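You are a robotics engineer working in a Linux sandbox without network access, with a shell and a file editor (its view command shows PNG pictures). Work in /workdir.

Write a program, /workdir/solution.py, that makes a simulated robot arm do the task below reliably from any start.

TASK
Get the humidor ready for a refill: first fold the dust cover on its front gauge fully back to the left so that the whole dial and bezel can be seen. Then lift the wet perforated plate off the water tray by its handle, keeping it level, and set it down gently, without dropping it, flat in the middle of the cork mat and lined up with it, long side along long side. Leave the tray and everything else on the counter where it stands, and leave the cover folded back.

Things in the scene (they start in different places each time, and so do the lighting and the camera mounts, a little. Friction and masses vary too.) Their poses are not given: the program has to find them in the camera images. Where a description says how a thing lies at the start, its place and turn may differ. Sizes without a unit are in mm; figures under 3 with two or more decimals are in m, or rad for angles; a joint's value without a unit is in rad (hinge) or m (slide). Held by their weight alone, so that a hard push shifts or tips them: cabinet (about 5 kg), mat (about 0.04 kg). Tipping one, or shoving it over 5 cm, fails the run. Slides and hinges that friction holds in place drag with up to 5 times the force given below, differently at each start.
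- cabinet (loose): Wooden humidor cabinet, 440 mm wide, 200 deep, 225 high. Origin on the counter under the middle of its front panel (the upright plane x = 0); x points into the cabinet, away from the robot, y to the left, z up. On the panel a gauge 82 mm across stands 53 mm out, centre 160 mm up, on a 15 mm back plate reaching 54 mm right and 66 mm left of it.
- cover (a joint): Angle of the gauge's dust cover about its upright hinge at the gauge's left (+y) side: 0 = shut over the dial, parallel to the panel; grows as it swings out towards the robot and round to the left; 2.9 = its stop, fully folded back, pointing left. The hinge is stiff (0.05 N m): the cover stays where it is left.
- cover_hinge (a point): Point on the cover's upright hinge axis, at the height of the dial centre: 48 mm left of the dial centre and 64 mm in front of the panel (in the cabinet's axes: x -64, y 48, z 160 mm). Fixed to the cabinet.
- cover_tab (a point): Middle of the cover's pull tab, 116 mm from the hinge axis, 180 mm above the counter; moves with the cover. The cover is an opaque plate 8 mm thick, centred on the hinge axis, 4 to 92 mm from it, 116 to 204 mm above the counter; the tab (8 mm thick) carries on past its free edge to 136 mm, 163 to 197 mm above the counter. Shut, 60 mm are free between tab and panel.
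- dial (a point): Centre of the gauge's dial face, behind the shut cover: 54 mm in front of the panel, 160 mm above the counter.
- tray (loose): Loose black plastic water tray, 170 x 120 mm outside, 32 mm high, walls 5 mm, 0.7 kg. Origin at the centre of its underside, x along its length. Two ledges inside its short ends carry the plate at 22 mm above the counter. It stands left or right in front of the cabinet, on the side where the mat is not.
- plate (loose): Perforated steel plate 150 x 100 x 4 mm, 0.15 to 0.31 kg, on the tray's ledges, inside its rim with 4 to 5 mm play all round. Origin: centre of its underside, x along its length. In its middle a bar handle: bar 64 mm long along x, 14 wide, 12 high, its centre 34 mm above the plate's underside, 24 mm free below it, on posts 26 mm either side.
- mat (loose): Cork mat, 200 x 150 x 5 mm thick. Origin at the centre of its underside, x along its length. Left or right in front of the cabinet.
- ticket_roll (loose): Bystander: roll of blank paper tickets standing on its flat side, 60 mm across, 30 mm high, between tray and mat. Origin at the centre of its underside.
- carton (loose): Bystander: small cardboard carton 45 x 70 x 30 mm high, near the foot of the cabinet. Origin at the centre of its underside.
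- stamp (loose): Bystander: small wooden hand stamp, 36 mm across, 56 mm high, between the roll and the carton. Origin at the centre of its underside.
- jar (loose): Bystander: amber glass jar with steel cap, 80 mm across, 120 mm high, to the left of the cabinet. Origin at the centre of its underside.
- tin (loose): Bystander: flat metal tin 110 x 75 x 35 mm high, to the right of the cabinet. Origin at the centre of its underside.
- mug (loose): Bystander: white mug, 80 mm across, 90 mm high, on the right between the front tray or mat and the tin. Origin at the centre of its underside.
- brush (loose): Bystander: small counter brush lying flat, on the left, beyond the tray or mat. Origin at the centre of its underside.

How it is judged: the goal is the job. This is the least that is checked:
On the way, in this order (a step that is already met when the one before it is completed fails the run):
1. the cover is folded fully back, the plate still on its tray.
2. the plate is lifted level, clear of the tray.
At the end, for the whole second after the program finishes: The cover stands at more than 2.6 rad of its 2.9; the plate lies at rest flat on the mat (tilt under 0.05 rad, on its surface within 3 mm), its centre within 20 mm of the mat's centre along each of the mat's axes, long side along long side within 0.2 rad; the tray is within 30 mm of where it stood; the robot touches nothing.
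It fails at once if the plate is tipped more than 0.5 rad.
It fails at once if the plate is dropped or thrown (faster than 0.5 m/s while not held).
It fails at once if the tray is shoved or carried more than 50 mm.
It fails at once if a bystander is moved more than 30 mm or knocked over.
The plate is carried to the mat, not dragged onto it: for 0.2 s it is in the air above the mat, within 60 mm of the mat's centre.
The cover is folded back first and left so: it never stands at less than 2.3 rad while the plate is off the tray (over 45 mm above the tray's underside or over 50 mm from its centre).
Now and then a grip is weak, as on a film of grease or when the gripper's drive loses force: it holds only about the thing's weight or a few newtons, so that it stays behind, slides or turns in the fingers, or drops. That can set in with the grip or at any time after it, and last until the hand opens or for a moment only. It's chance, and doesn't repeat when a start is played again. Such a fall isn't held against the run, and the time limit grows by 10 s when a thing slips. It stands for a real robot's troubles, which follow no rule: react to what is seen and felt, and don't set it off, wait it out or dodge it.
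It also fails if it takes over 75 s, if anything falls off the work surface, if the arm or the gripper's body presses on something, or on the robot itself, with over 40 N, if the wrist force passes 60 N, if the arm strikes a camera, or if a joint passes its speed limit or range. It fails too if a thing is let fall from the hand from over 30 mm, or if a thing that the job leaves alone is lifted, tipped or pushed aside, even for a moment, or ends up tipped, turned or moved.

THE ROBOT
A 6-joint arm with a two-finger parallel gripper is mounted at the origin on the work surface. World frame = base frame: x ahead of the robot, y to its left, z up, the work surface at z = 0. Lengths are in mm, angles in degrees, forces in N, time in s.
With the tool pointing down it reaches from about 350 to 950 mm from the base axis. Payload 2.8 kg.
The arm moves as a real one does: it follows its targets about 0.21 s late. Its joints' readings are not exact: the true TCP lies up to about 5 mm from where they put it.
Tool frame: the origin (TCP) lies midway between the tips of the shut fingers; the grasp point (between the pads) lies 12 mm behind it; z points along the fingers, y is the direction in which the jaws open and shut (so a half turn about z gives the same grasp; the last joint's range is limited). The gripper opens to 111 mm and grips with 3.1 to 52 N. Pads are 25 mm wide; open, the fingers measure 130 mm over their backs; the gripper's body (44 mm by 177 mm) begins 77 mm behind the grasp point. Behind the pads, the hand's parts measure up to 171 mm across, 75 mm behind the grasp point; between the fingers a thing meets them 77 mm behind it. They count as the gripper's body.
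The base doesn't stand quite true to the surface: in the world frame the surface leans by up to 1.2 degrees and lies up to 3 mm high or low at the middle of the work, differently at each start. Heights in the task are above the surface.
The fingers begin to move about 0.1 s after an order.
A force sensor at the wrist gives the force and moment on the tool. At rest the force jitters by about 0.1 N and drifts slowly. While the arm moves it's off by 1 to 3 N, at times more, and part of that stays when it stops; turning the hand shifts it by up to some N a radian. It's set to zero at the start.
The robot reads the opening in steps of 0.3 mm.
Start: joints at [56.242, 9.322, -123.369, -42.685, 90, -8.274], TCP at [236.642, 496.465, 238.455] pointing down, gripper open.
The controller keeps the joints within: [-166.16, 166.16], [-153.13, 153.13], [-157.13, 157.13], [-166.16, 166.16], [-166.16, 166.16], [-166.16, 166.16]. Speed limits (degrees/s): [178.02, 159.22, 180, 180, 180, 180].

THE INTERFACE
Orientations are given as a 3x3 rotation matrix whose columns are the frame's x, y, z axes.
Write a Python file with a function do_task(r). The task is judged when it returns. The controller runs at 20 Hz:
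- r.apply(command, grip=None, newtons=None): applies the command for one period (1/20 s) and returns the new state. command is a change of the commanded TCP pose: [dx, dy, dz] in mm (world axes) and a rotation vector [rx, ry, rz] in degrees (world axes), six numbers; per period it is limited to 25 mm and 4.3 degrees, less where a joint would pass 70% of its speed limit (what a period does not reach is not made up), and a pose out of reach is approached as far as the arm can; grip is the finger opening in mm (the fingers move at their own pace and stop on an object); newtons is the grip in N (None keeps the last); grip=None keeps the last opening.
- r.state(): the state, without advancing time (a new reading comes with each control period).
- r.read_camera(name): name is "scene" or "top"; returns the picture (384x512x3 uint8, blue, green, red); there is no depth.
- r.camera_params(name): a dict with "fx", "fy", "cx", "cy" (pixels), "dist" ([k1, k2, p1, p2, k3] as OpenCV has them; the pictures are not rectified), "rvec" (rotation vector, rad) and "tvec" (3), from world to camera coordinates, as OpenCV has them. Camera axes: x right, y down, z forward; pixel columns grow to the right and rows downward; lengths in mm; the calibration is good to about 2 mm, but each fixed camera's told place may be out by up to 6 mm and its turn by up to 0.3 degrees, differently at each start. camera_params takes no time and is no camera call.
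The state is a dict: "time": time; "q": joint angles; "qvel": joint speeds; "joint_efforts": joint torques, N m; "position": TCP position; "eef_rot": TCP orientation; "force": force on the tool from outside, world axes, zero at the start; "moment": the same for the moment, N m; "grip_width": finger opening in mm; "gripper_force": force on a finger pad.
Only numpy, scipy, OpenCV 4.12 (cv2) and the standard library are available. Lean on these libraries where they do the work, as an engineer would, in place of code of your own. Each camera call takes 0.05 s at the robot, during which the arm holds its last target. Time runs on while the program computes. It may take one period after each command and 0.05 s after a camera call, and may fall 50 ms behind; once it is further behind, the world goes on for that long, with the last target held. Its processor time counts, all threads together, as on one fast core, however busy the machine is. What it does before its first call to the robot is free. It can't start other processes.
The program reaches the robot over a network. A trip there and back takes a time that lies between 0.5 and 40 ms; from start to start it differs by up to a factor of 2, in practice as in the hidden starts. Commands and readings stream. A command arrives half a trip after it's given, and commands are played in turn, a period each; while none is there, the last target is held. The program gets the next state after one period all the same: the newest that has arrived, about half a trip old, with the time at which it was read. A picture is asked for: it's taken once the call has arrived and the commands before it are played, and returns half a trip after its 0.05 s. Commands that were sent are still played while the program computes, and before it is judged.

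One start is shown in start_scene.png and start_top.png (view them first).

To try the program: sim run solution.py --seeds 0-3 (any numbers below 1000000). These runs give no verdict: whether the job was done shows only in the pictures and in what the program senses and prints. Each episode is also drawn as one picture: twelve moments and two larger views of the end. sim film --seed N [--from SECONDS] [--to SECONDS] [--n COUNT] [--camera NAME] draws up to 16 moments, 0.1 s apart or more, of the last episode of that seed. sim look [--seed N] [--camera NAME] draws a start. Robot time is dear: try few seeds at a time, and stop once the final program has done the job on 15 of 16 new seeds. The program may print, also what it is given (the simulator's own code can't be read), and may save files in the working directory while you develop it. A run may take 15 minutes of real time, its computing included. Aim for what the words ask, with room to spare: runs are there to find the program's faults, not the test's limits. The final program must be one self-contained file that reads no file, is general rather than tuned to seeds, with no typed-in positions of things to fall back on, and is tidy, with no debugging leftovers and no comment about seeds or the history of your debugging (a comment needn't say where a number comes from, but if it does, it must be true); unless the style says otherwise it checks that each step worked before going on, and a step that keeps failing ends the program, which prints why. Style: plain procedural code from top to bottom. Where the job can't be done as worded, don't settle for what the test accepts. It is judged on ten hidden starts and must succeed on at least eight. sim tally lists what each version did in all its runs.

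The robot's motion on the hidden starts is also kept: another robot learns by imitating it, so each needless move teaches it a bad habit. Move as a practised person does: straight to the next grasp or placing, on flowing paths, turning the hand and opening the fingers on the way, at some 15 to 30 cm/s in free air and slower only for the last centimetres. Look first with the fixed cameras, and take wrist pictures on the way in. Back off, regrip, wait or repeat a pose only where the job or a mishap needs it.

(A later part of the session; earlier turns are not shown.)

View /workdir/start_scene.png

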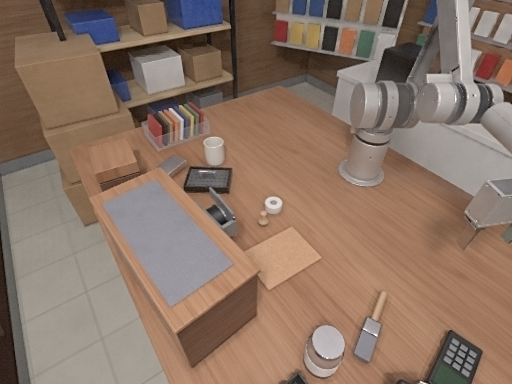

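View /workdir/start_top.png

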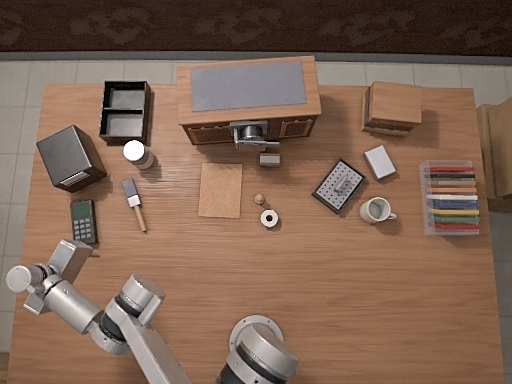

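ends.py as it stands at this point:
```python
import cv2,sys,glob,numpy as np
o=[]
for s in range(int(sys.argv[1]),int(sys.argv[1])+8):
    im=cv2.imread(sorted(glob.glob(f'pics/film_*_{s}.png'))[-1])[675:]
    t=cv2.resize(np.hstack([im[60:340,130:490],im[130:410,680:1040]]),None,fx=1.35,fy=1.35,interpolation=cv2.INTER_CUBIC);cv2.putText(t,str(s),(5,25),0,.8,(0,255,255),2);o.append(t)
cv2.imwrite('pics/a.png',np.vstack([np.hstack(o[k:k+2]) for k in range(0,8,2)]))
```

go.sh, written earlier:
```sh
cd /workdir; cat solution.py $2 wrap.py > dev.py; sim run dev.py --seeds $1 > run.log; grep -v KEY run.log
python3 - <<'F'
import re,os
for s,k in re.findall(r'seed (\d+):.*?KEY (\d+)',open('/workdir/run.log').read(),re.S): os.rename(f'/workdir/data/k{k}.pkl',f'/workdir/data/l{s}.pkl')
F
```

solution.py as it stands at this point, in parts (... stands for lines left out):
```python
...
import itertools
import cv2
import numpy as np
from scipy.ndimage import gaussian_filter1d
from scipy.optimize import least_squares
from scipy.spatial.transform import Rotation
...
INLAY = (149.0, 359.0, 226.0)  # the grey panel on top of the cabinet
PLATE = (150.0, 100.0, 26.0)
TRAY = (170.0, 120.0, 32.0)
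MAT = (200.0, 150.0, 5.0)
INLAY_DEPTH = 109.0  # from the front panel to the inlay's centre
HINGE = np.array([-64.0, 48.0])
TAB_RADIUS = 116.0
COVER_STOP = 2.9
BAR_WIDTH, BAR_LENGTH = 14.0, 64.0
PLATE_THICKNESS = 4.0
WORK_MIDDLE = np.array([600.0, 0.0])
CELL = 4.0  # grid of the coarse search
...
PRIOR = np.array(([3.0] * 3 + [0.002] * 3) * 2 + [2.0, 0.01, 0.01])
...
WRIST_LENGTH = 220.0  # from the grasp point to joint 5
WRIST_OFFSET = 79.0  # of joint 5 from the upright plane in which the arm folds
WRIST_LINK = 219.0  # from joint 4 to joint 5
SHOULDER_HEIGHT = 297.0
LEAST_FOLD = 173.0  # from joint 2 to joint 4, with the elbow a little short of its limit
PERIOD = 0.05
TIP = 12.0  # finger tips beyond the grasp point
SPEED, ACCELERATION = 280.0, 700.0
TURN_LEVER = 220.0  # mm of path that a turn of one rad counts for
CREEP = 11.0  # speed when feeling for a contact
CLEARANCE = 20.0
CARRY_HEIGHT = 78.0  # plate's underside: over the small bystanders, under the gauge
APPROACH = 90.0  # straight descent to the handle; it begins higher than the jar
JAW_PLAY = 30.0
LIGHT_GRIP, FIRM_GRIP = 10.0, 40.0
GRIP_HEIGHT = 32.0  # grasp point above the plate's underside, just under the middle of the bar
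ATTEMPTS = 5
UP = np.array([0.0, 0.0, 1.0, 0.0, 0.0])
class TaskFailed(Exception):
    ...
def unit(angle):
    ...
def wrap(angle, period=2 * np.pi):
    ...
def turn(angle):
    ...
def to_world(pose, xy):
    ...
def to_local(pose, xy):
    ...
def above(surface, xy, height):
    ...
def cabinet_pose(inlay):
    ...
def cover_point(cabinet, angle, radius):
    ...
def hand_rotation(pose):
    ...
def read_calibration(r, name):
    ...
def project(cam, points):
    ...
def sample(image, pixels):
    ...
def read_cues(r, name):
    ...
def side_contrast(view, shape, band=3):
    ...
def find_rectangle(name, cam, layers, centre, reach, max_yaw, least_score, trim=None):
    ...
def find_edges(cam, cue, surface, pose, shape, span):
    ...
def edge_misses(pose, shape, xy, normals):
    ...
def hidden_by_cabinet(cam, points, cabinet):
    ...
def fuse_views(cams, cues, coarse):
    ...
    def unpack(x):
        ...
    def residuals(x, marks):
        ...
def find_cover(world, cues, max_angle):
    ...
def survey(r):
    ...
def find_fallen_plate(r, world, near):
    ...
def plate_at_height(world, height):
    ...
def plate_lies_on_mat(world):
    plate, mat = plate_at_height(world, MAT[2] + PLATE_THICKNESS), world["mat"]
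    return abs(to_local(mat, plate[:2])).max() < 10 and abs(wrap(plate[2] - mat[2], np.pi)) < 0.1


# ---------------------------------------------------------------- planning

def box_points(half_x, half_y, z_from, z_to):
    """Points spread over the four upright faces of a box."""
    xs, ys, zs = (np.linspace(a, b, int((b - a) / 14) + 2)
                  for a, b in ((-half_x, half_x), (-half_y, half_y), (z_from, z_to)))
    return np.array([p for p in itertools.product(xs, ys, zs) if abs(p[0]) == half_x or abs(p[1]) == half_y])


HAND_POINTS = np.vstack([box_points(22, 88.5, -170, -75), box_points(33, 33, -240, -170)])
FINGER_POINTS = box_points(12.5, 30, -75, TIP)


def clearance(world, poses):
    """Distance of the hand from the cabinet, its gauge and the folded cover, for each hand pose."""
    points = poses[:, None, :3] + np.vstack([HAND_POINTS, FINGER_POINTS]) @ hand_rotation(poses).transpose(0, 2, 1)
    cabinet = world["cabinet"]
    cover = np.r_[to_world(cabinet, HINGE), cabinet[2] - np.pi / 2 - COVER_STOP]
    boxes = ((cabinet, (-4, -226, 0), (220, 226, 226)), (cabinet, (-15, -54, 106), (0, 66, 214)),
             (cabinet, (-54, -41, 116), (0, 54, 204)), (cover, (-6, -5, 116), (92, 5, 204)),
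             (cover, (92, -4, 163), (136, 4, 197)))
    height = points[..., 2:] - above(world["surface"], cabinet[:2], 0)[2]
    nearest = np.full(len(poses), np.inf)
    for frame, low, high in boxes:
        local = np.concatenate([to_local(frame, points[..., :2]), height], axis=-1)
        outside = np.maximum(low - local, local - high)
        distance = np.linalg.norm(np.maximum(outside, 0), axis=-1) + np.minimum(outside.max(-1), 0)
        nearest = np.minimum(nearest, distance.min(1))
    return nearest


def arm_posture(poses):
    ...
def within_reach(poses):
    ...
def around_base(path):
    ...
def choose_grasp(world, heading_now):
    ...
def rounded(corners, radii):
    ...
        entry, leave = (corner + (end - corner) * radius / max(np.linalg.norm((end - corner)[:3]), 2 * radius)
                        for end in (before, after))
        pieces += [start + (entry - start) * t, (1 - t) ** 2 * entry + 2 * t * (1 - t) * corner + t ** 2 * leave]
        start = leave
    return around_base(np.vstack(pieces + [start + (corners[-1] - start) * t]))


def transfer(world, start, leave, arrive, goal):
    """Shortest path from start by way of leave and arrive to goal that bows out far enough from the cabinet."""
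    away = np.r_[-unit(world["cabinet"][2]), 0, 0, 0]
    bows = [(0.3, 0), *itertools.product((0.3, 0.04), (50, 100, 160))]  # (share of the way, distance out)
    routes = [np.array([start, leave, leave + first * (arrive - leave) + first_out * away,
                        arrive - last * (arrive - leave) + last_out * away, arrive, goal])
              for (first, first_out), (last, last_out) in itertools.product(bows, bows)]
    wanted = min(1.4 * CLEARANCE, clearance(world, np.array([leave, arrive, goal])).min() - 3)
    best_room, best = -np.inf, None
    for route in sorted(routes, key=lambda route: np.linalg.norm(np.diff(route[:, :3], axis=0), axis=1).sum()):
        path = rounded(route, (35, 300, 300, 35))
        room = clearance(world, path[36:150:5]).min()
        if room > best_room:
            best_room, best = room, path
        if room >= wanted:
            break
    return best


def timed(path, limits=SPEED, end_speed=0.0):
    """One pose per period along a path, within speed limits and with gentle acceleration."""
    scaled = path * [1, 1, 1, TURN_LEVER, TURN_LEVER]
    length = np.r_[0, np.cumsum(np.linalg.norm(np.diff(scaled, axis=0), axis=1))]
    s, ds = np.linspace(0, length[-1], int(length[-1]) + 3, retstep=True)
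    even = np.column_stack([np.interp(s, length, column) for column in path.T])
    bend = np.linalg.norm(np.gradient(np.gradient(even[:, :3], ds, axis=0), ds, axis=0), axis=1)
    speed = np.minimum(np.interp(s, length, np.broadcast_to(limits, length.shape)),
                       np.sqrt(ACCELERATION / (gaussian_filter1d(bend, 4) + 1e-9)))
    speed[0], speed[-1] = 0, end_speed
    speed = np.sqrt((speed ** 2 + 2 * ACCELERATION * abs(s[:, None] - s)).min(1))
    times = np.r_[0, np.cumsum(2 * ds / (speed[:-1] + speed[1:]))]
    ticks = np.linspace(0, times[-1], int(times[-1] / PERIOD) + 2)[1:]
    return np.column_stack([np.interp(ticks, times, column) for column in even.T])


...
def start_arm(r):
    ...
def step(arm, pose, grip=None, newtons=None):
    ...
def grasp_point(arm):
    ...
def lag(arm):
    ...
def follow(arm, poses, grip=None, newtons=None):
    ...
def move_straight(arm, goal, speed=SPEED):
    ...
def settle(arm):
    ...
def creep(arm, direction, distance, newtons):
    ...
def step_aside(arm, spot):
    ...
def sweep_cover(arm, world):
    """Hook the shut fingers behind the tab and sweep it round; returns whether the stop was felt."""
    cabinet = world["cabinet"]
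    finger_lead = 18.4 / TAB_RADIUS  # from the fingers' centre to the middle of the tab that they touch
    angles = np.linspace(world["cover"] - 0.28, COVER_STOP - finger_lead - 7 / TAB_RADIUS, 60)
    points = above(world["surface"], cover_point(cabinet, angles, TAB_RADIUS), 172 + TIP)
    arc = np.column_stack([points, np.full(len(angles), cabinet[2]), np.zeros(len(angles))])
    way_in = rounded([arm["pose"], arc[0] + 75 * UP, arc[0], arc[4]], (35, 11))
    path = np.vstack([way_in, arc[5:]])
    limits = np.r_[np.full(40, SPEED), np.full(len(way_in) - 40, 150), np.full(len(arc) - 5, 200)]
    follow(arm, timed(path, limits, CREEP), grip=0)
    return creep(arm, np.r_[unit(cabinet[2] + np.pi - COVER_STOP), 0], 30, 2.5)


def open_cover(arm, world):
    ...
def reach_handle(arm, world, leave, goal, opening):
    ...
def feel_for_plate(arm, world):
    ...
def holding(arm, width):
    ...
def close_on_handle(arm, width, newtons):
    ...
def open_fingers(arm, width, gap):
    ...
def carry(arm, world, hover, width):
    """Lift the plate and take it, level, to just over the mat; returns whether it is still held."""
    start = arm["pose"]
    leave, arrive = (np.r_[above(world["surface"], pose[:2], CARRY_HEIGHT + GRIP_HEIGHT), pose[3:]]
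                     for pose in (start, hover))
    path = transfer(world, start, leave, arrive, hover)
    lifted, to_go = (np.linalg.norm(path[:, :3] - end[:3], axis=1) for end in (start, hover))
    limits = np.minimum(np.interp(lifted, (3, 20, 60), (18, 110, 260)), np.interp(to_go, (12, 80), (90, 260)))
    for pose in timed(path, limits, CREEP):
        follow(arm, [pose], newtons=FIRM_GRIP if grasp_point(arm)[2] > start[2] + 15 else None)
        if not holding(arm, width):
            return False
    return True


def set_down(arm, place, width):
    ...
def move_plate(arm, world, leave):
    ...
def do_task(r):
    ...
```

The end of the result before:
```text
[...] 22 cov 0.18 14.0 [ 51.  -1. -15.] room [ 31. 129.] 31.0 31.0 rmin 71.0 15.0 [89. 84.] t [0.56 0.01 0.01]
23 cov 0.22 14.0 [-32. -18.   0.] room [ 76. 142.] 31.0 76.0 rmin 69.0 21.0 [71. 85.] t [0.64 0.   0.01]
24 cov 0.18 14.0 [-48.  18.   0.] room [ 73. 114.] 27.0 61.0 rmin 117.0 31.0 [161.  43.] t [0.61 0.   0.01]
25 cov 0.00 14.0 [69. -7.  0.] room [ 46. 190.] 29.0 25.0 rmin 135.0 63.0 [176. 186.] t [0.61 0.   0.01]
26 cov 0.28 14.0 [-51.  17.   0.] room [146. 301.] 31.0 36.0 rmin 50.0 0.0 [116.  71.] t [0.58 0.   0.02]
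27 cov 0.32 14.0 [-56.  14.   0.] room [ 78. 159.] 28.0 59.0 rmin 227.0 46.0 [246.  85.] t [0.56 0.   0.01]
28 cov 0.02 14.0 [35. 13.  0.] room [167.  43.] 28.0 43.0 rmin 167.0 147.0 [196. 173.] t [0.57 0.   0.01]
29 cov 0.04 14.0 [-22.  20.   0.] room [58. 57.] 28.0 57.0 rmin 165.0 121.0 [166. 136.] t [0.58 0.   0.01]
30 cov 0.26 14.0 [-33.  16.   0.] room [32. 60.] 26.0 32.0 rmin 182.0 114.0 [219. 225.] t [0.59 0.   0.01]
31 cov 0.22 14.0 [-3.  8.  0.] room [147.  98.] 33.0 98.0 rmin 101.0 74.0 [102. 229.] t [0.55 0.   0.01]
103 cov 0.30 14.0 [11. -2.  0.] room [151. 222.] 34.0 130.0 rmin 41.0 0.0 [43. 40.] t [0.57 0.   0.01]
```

```bash
cd /workdir; python3 - <<'E'
s=open('solution.py').read()
def rep(a,b):
    global s
    assert s.count(a)==1,a
    s=s.replace(a,b)
a=s.index('def box_points');b=s.index('    cabinet = world["cabinet"]\n    cover =')
s=s[:a]+'''def box_points(half_x, half_y, z_from, z_to):
    """Points spread over the four upright faces of a box."""
    xs, ys, zs = (np.linspace(a, b, int((b - a) / spacing) + 2)
                  for a, b, spacing in ((-half_x, half_x, 18), (-half_y, half_y, 18), (z_from, z_to, 28)))
    return np.array([p for p in itertools.product(xs, ys, zs) if abs(p[0]) == half_x or abs(p[1]) == half_y])


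# Gripper body, wrist and fingers, in the tool's axes about the grasp point.
HAND = np.vstack([box_points(22, 88.5, -170, -75), box_points(33, 33, -240, -190), box_points(12.5, 30, -45, TIP)])


def hand_with_plate(lean, width):
    """Points of the hand and of the level plate that it holds."""
    half_x, half_y = np.array(PLATE[:2] if width == BAR_WIDTH else PLATE[1::-1]) / 2
    plate = box_points(half_x, half_y, -GRIP_HEIGHT, PLATE_THICKNESS - GRIP_HEIGHT)
    return np.vstack([HAND, plate @ hand_rotation([0, 0, 0, 0, lean])])


def clearance(world, poses, body=HAND):
    """Distance of a body's points from the cabinet, its gauge and the folded cover, for each hand pose."""
    points = poses[:, None, :3] + body @ hand_rotation(poses).transpose(0, 2, 1)
'''+s[b:]
rep('def transfer(world, start, leave, arrive, goal):','def transfer(world, start, leave, arrive, goal, body=HAND):')
rep('np.array([leave, arrive, goal])).min()','np.array([leave, arrive, goal]), body).min()')
rep('''        room = clearance(world, path[36:150:5]).min()
''','''        room = clearance(world, resample(path[30:-20], 18)[0], body).min()
''')
rep('''def transfer(''','''def resample(path, spacing):
    """Evenly spaced poses along a path, the distance along it of each, and that of each pose given."""
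    scaled = path * [1, 1, 1, TURN_LEVER, TURN_LEVER]
    given = np.r_[0, np.cumsum(np.linalg.norm(np.diff(scaled, axis=0), axis=1))]
    even = np.linspace(0, given[-1], int(given[-1] / spacing) + 3)
    return np.column_stack([np.interp(even, given, column) for column in path.T]), even, given


def transfer(''')
a=s.index('    scaled = path * [1, 1, 1, TURN_LEVER, TURN_LEVER]\n    length');b=s.index('    bend =')
s=s[:a]+'''    even, s, length = resample(path, 1.0)
    ds = s[1]
'''+s[b:]
rep('transfer(world, start, leave, arrive, hover)','transfer(world, start, leave, arrive, hover, hand_with_plate(start[4], width))')
open('solution.py','w').write(s)
E
cat > t_rand.py <<'E'
import numpy as np,solution as S,time,pickle
res=pickle.load(open('res.pkl','rb'));rng=np.random.default_rng(0)
C=np.array([r[0] for r in res]);print(C.min(0),C.max(0))
def ok(c,p,h):
    g=np.stack(np.meshgrid(np.linspace(-1,1,9),np.linspace(-1,1,9)),-1).reshape(-1,2)*h
    l=S.to_local(c,S.to_world(p,g));return not((l[:,0]>-45)&(abs(l[:,1])<265)).any() and np.hypot(*p[:2])>430
out=[];n=0
cases=[r[:3] for r in res]
while len(cases)<332:
    c=np.array([rng.uniform(595,735),rng.uniform(-110,110),rng.uniform(-.5,.5)]);s=rng.choice([-1,1])
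    p=np.array([rng.uniform(320,580),s*rng.uniform(110,335),rng.uniform(-1.57,1.57)]);m=np.array([rng.uniform(340,550),-s*rng.uniform(110,335),rng.uniform(-.35,.35)])
    if ok(c,p,[85,60]) and ok(c,m,[100,75]): cases.append((c,p,m))
for i,(c,p,m) in enumerate(cases):
    w=dict(cabinet=c,plate=p,mat=m,surface=np.zeros(3))
    try: pick,place,wd=S.choose_grasp(w,c[2])
    except S.TaskFailed: print(i,'no grasp',S.to_local(c,p[:2]).round(),S.to_local(c,m[:2]).round());continue
    st=np.r_[S.cover_point(c,2.74,116),184,c[2],0];t=time.process_time()
    p1=S.timed(S.transfer(w,st,st+np.r_[-35*S.unit(c[2]),0,0,0],pick+90*S.UP,pick));t1=time.process_time();B=S.hand_with_plate(pick[4],wd)
    p2=S.timed(S.transfer(w,pick,np.r_[pick[:2],110,pick[3:]],np.r_[place[:2],110,place[3:]],place,B));t2=time.process_time()
    o=[S.clearance(w,p1[6:]).min(),S.clearance(w,p2,B).min(),S.arm_posture(np.vstack([p1,p2]))[0].min(),-t1+t,-t2+t1];out.append(o)
    if min(o[:2])<12 or (i<32 and min(o[:2])<24): print(i,np.round(o,2),wd,np.degrees([pick[3],place[3],pick[4]]).round(),c.round(2),S.to_local(c,p[:2]).round(),S.to_local(c,m[:2]).round())
print(np.percentile(out,[0,2,10,50],axis=0).round(2))
E
OMP_NUM_THREADS=1 python3 t_rand.py
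```

```text
[ 6.01018386e+02 -1.18828954e+02 -4.43727722e-01] [7.12543230e+02 1.05848629e+02 4.92033804e-01]
3 [ 2.754e+01  1.134e+01  3.400e-01 -1.000e-02 -3.000e-01] 14.0 [ 4. -2.  0.] [6.0102e+02 5.9800e+00 4.9000e-01] [-272. -201.] [-72. 380.]
14 [ 2.033e+01  1.120e+01  4.491e+01 -1.000e-02 -3.100e-01] 14.0 [79.  6. 15.] [632.28  91.67  -0.  ] [-117.  221.] [ -76. -342.]
49 [ 2.89e+01  8.24e+00  4.60e-01 -1.00e-02 -3.00e-01] 14.0 [-20.   7.   0.] [ 6.0069e+02 -6.7310e+01  4.5000e-01] [-151. -180.] [  9. 397.]
70 [ 2.622e+01 -3.350e+00  3.900e-01 -1.000e-02 -3.200e-01] 14.0 [-74. -12.   0.] [ 6.4014e+02 -7.5940e+01  4.9000e-01] [-41. 441.] [-194. -132.]
195 [ 2.915e+01 -3.280e+00  3.000e-01 -1.000e-02 -3.300e-01] 14.0 [-61.  18.   0.] [ 6.0363e+02 -8.2910e+01  4.7000e-01] [-171. -192.] [ 68. 386.]
[[ 1.904e+01 -3.350e+00  2.900e-01 -1.500e-01 -3.300e-01]
 [ 2.353e+01  1.948e+01  3.900e-01 -4.000e-02 -2.800e-01]
 [ 2.581e+01  2.968e+01  1.990e+00 -1.000e-02 -3.000e-02]
 [ 2.842e+01  5.465e+01  3.579e+01 -1.000e-02 -1.000e-02]]
```

```bash
cd /workdir; bash go.sh 103; bash go.sh 3; python3 chk.py 103 3; sim tally | tail -2; python3 - <<'E'
import pickle,numpy as np,cv2,solution as S
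o=[]
for s in(103,3):
    L,w,p,top,sc=pickle.load(open(f'/workdir/data/l{s}.pkl','rb'));print(min(x[3]['q'][2] for x in L),L[-1][3]['position'][:2]-w['mat'][:2])
    o.append(np.hstack([cv2.resize(top[40:300,100:420],None,fx=2,fy=2),cv2.resize(sc[110:370,80:400],None,fx=2,fy=2)]))
cv2.imwrite('/workdir/pics/a.png',np.vstack(o))
E
```

View /workdir/pics/a.png

```text
seed 103: ran (15.82 s, 0.34 s of it while the program computed)
  peaks (forces smoothed over 0.04 s; joint_speed as a share of its limit): {'wrist_N': 24.7, 'joint_speed': 0.34}
  printed:
    Done: the cover is folded back and the plate lies on the mat.
seed 103 drawn, picture: /workdir/pics/film_61_103.png
1 run
seed 3: ran (17.65 s, 0.65 s of it while the program computed)
  peaks (forces smoothed over 0.04 s; joint_speed as a share of its limit): {'wrist_N': 16.6, 'joint_speed': 0.25}
  printed:
    Done: the cover is folded back and the plate lies on the mat.
seed 3 drawn, picture: /workdir/pics/film_62_3.png
1 run
103 cab [ 0.3 -0.  -0.2] tray [ 0.   0.1 -0.1] stop at 2.93 cover seen 2.92 dz -0.0 F [10.2 10.3  1.5  3.4 19.3] mingf 40 T 14.4
3 cab [ 0.2  0.1 -0.1] tray [-0.   0.3  0.3] stop at 2.93 cover seen 2.92 dz 1.9 F [12.8 13.3  1.1  4.4  6.8] mingf 40 T 16.2
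version 19, dev.py: 2 runs, on seeds 3,103; peak wrist force 25 N, highest fall 0 mm, largest shift of a thing to be left alone 0 mm
The program as it stands hasn't run.
-155.79219315266957 [ 3.15589289 -2.47981273]
-155.3589174140968 [3.60828268 2.44983349]
```

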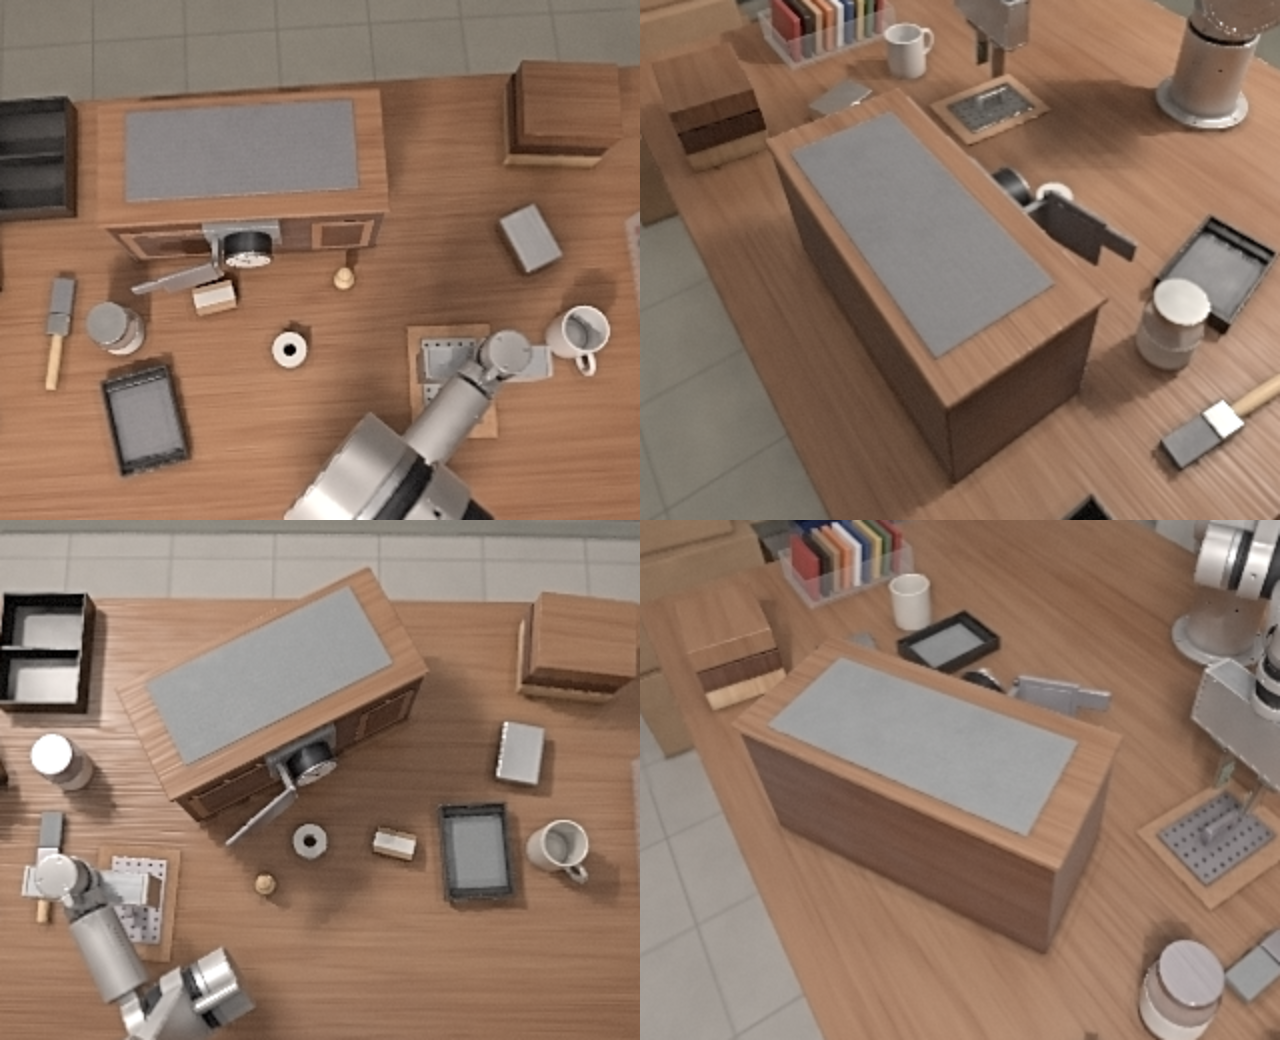

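```bash
cd /workdir; python3 -m pyflakes solution.py 2>&1 | head; awk 'length>120' solution.py; sed -n '/-- planning/,/-- motion/p' solution.py; sim run solution.py --seeds 200-207 | grep -v drawn; python3 ends.py 200; sim tally | tail -1
```

View /workdir/pics/a.png

```text
solution.py:631:31: undefined name 'width'
solution.py:632:32: undefined name 'pick'
# ---------------------------------------------------------------- planning

def box_points(half_x, half_y, z_from, z_to):
    """Points spread over the four upright faces of a box."""
    xs, ys, zs = (np.linspace(a, b, int((b - a) / spacing) + 2)
                  for a, b, spacing in ((-half_x, half_x, 18), (-half_y, half_y, 18), (z_from, z_to, 28)))
    return np.array([p for p in itertools.product(xs, ys, zs) if abs(p[0]) == half_x or abs(p[1]) == half_y])


# Gripper body, wrist and fingers, in the tool's axes about the grasp point.
HAND = np.vstack([box_points(22, 88.5, -170, -75), box_points(33, 33, -240, -190), box_points(12.5, 30, -45, TIP)])


def hand_with_plate(lean, width):
    """Points of the hand and of the level plate that it holds."""
    half_x, half_y = np.array(PLATE[:2] if width == BAR_WIDTH else PLATE[1::-1]) / 2
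    plate = box_points(half_x, half_y, -GRIP_HEIGHT, PLATE_THICKNESS - GRIP_HEIGHT)
    return np.vstack([HAND, plate @ hand_rotation([0, 0, 0, 0, lean])])


def clearance(world, poses, body=HAND):
    """Distance of a body's points from the cabinet, its gauge and the folded cover, for each hand pose."""
    points = poses[:, None, :3] + body @ hand_rotation(poses).transpose(0, 2, 1)
    cabinet = world["cabinet"]
    cover = np.r_[to_world(cabinet, HINGE), cabinet[2] - np.pi / 2 - COVER_STOP]
    boxes = ((cabinet, (-4, -226, 0), (220, 226, 226)), (cabinet, (-15, -54, 106), (0, 66, 214)),
             (cabinet, (-54, -41, 116), (0, 54, 204)), (cover, (-6, -5, 116), (92, 5, 204)),
             (cover, (92, -4, 163), (136, 4, 197)))
    height = points[..., 2:] - above(world["surface"], cabinet[:2], 0)[2]
    nearest = np.full(len(poses), np.inf)
    for frame, low, high in boxes:
        local = np.concatenate([to_local(frame, points[..., :2]), height], axis=-1)
        outside = np.maximum(low - local, local - high)
        distance = np.linalg.norm(np.maximum(outside, 0), axis=-1) + np.minimum(outside.max(-1), 0)
        nearest = np.minimum(nearest, distance.min(1))
    return nearest


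def arm_posture(poses):
    """How much closer to the base the hand could come, and the first joint's angle, for each hand pose."""
    fingers = hand_rotation(poses)[..., 2]
    wrist = poses[:, :3] - WRIST_LENGTH * fingers
    radius = np.sqrt((wrist[:, :2] ** 2).sum(1) - WRIST_OFFSET ** 2)
    base_angle = np.arctan2(wrist[:, 1], wrist[:, 0]) - np.arctan2(WRIST_OFFSET, radius)
    pitch = np.arctan2((fingers[:, :2] * unit(base_angle)).sum(1), -fingers[:, 2])
    rise = wrist[:, 2] - WRIST_LINK * np.sin(pitch) - SHOULDER_HEIGHT
    least = WRIST_LINK * np.cos(pitch) + np.sqrt(np.maximum(LEAST_FOLD ** 2 - rise ** 2, 0))
    return radius - least, base_angle


def within_reach(poses):
    """Whether the elbow and the last joint stay well within their ranges."""
    slack, base_angle = arm_posture(poses)
    return slack.min() > 0 and abs(base_angle - poses[:, 3]).max() < np.radians(150)


def around_base(path):
    """The path, eased outwards wherever it comes closer to the base than the arm can fold."""
    slack = arm_posture(path)[0]
    ease = np.clip(min(slack[0], slack[-1]), 1, 20)
    push = np.where(slack < -ease, -slack, np.maximum(ease - slack, 0) ** 2 / (4 * ease))
    outward = path[:, :2] / np.linalg.norm(path[:, :2], axis=1, keepdims=True)
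    return np.column_stack([path[:, :2] + push[:, None] * outward, path[:, 2:]])


def choose_grasp(world, heading_now):
    """Hand poses for picking and placing, and the width to grip.

    The plain choice is an upright hand across the bar. Close to the cover the hand leans away from it
    or takes the bar by its ends.
    """
    plate, mat, surface = world["plate"], world["mat"], world["surface"]
    pick_at = above(surface, plate[:2], PLATE[2] - PLATE_THICKNESS + GRIP_HEIGHT)
    place_at = above(surface, mat[:2], MAT[2] + GRIP_HEIGHT)
    to_mat = wrap(mat[2] - plate[2], np.pi)
    column = np.outer(np.linspace(0, APPROACH, 4), UP)
    options = []
    for quarter, lean, swing in itertools.product(range(4), np.radians((0, 15, -15, 30, -30)),
                                                  (to_mat, to_mat - np.copysign(np.pi, to_mat))):
        heading = wrap(plate[2] + quarter * np.pi / 2)
        pick, place = np.r_[pick_at, heading, lean], np.r_[place_at, heading + swing, lean]
        if within_reach(np.array([pick, place])):
            effort = abs(heading - heading_now) + 0.2 * abs(place[3]) + abs(swing) + 4 * abs(lean) + 2 * (quarter % 2)
            options.append((effort, pick, place, BAR_LENGTH if quarter % 2 else BAR_WIDTH))
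    best_cost, best_room, best = np.inf, 0, None
    for effort, pick, place, width in sorted(options, key=lambda option: option[0]):
        if effort > best_cost:
            break
        room = clearance(world, np.vstack([pick + column, place + column])).min()
        cost = effort + 0.6 * max(CLEARANCE - room, 0)
        if cost < best_cost:
            best_cost, best_room, best = cost, room, (pick, place, width)
    if best_room <= 0:
        raise TaskFailed("the hand has no room to take the plate or to set it down")
    return best


def rounded(corners, radii):
    """Dense path along a chain of hand poses, its inner corners rounded off over at most the given lengths."""
    t = np.linspace(0, 1, 20)[:, None]
    pieces, start = [], corners[0]
    for before, corner, after, radius in zip(corners, corners[1:], corners[2:], radii):
        entry, leave = (corner + (end - corner) * radius / max(np.linalg.norm((end - corner)[:3]), 2 * radius)
                        for end in (before, after))
        pieces += [start + (entry - start) * t, (1 - t) ** 2 * entry + 2 * t * (1 - t) * corner + t ** 2 * leave]
        start = leave
    return around_base(np.vstack(pieces + [start + (corners[-1] - start) * t]))


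def resample(path, spacing):
    """Evenly spaced poses along a path, the distance along it of each, and that of each pose given."""
    scaled = path * [1, 1, 1, TURN_LEVER, TURN_LEVER]
    given = np.r_[0, np.cumsum(np.linalg.norm(np.diff(scaled, axis=0), axis=1))]
    even = np.linspace(0, given[-1], int(given[-1] / spacing) + 3)
    return np.column_stack([np.interp(even, given, column) for column in path.T]), even, given


def transfer(world, start, leave, arrive, goal, body=HAND):
    """Shortest path from start by way of leave and arrive to goal that bows out far enough from the cabinet."""
    away = np.r_[-unit(world["cabinet"][2]), 0, 0, 0]
    bows = [(0.3, 0), *itertools.product((0.3, 0.04), (50, 100, 160))]  # (share of the way, distance out)
    routes = [np.array([start, leave, leave + first * (arrive - leave) + first_out * away,
                        arrive - last * (arrive - leave) + last_out * away, arrive, goal])
              for (first, first_out), (last, last_out) in itertools.product(bows, bows)]
    wanted = min(1.4 * CLEARANCE, clearance(world, np.array([leave, arrive, goal]), body).min() - 3)
    best_room, best = -np.inf, None
    for route in sorted(routes, key=lambda route: np.linalg.norm(np.diff(route[:, :3], axis=0), axis=1).sum()):
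        path = rounded(route, (35, 300, 300, 35))
        room = clearance(world, resample(path[30:-20], 18)[0], body).min()
        if room > best_room:
            best_room, best = room, path
        if room >= wanted:
            break
    return best


def timed(path, limits=SPEED, end_speed=0.0):
    """One pose per period along a path, within speed limits and with gentle acceleration."""
    even, s, length = resample(path, 1.0)
    ds = s[1]
    bend = np.linalg.norm(np.gradient(np.gradient(even[:, :3], ds, axis=0), ds, axis=0), axis=1)
    speed = np.minimum(np.interp(s, length, np.broadcast_to(limits, length.shape)),
                       np.sqrt(ACCELERATION / (gaussian_filter1d(bend, 4) + 1e-9)))
    speed[0], speed[-1] = 0, end_speed
    speed = np.sqrt((speed ** 2 + 2 * ACCELERATION * abs(s[:, None] - s)).min(1))
    times = np.r_[0, np.cumsum(2 * ds / (speed[:-1] + speed[1:]))]
    ticks = np.linspace(0, times[-1], int(times[-1] / PERIOD) + 2)[1:]
    return np.column_stack([np.interp(ticks, times, column) for column in even.T])


# ---------------------------------------------------------------- motion
seed 200: ran (16.22 s, 0.39 s of it while the program computed)
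  peaks (forces smoothed over 0.04 s; joint_speed as a share of its limit): {'wrist_N': 8.66, 'joint_speed': 0.37}
  printed:
    Done: the cover is folded back and the plate lies on the mat.
seed 201: ran (15.42 s, 0.39 s of it while the program computed)
  peaks (forces smoothed over 0.04 s; joint_speed as a share of its limit): {'wrist_N': 11.34, 'joint_speed': 0.25}
  printed:
    Done: the cover is folded back and the plate lies on the mat.
seed 202: ran (16.47 s, 0.38 s of it while the program computed)
  peaks (forces smoothed over 0.04 s; joint_speed as a share of its limit): {'wrist_N': 10.99, 'joint_speed': 0.27}
  printed:
    Done: the cover is folded back and the plate lies on the mat.
seed 203: ran (17.19 s, 0.46 s of it while the program computed)
  peaks (forces smoothed over 0.04 s; joint_speed as a share of its limit): {'wrist_N': 12.14, 'joint_speed': 0.49}
  printed:
    Looking where the plate lies.
    Done: the cover is folded back and the plate lies on the mat.
seed 204: ran (16.52 s, 0.44 s of it while the program computed)
  peaks (forces smoothed over 0.04 s; joint_speed as a share of its limit): {'wrist_N': 21.79, 'joint_speed': 0.28}
  printed:
    Done: the cover is folded back and the plate lies on the mat.
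seed 205: ran (15.25 s, 0.37 s of it while the program computed)
  peaks (forces smoothed over 0.04 s; joint_speed as a share of its limit): {'wrist_N': 12.66, 'joint_speed': 0.3}
  printed:
    Done: the cover is folded back and the plate lies on the mat.
seed 206: ran (18.47 s, 0.35 s of it while the program computed)
  peaks (forces smoothed over 0.04 s; joint_speed as a share of its limit): {'wrist_N': 13.78, 'joint_speed': 0.36}
  printed:
    Looking where the plate lies.
    Done: the cover is folded back and the plate lies on the mat.
seed 207: ran (16.51 s, 0.38 s of it while the program computed)
  peaks (forces smoothed over 0.04 s; joint_speed as a share of its limit): {'wrist_N': 17.63, 'joint_speed': 0.39}
  printed:
    Done: the cover is folded back and the plate lies on the mat.
8 run
version 20, solution.py as it stands: 8 runs, on seeds 200-207; peak wrist force 22 N, highest fall 0 mm, largest shift of a thing to be left alone 4 mm
```

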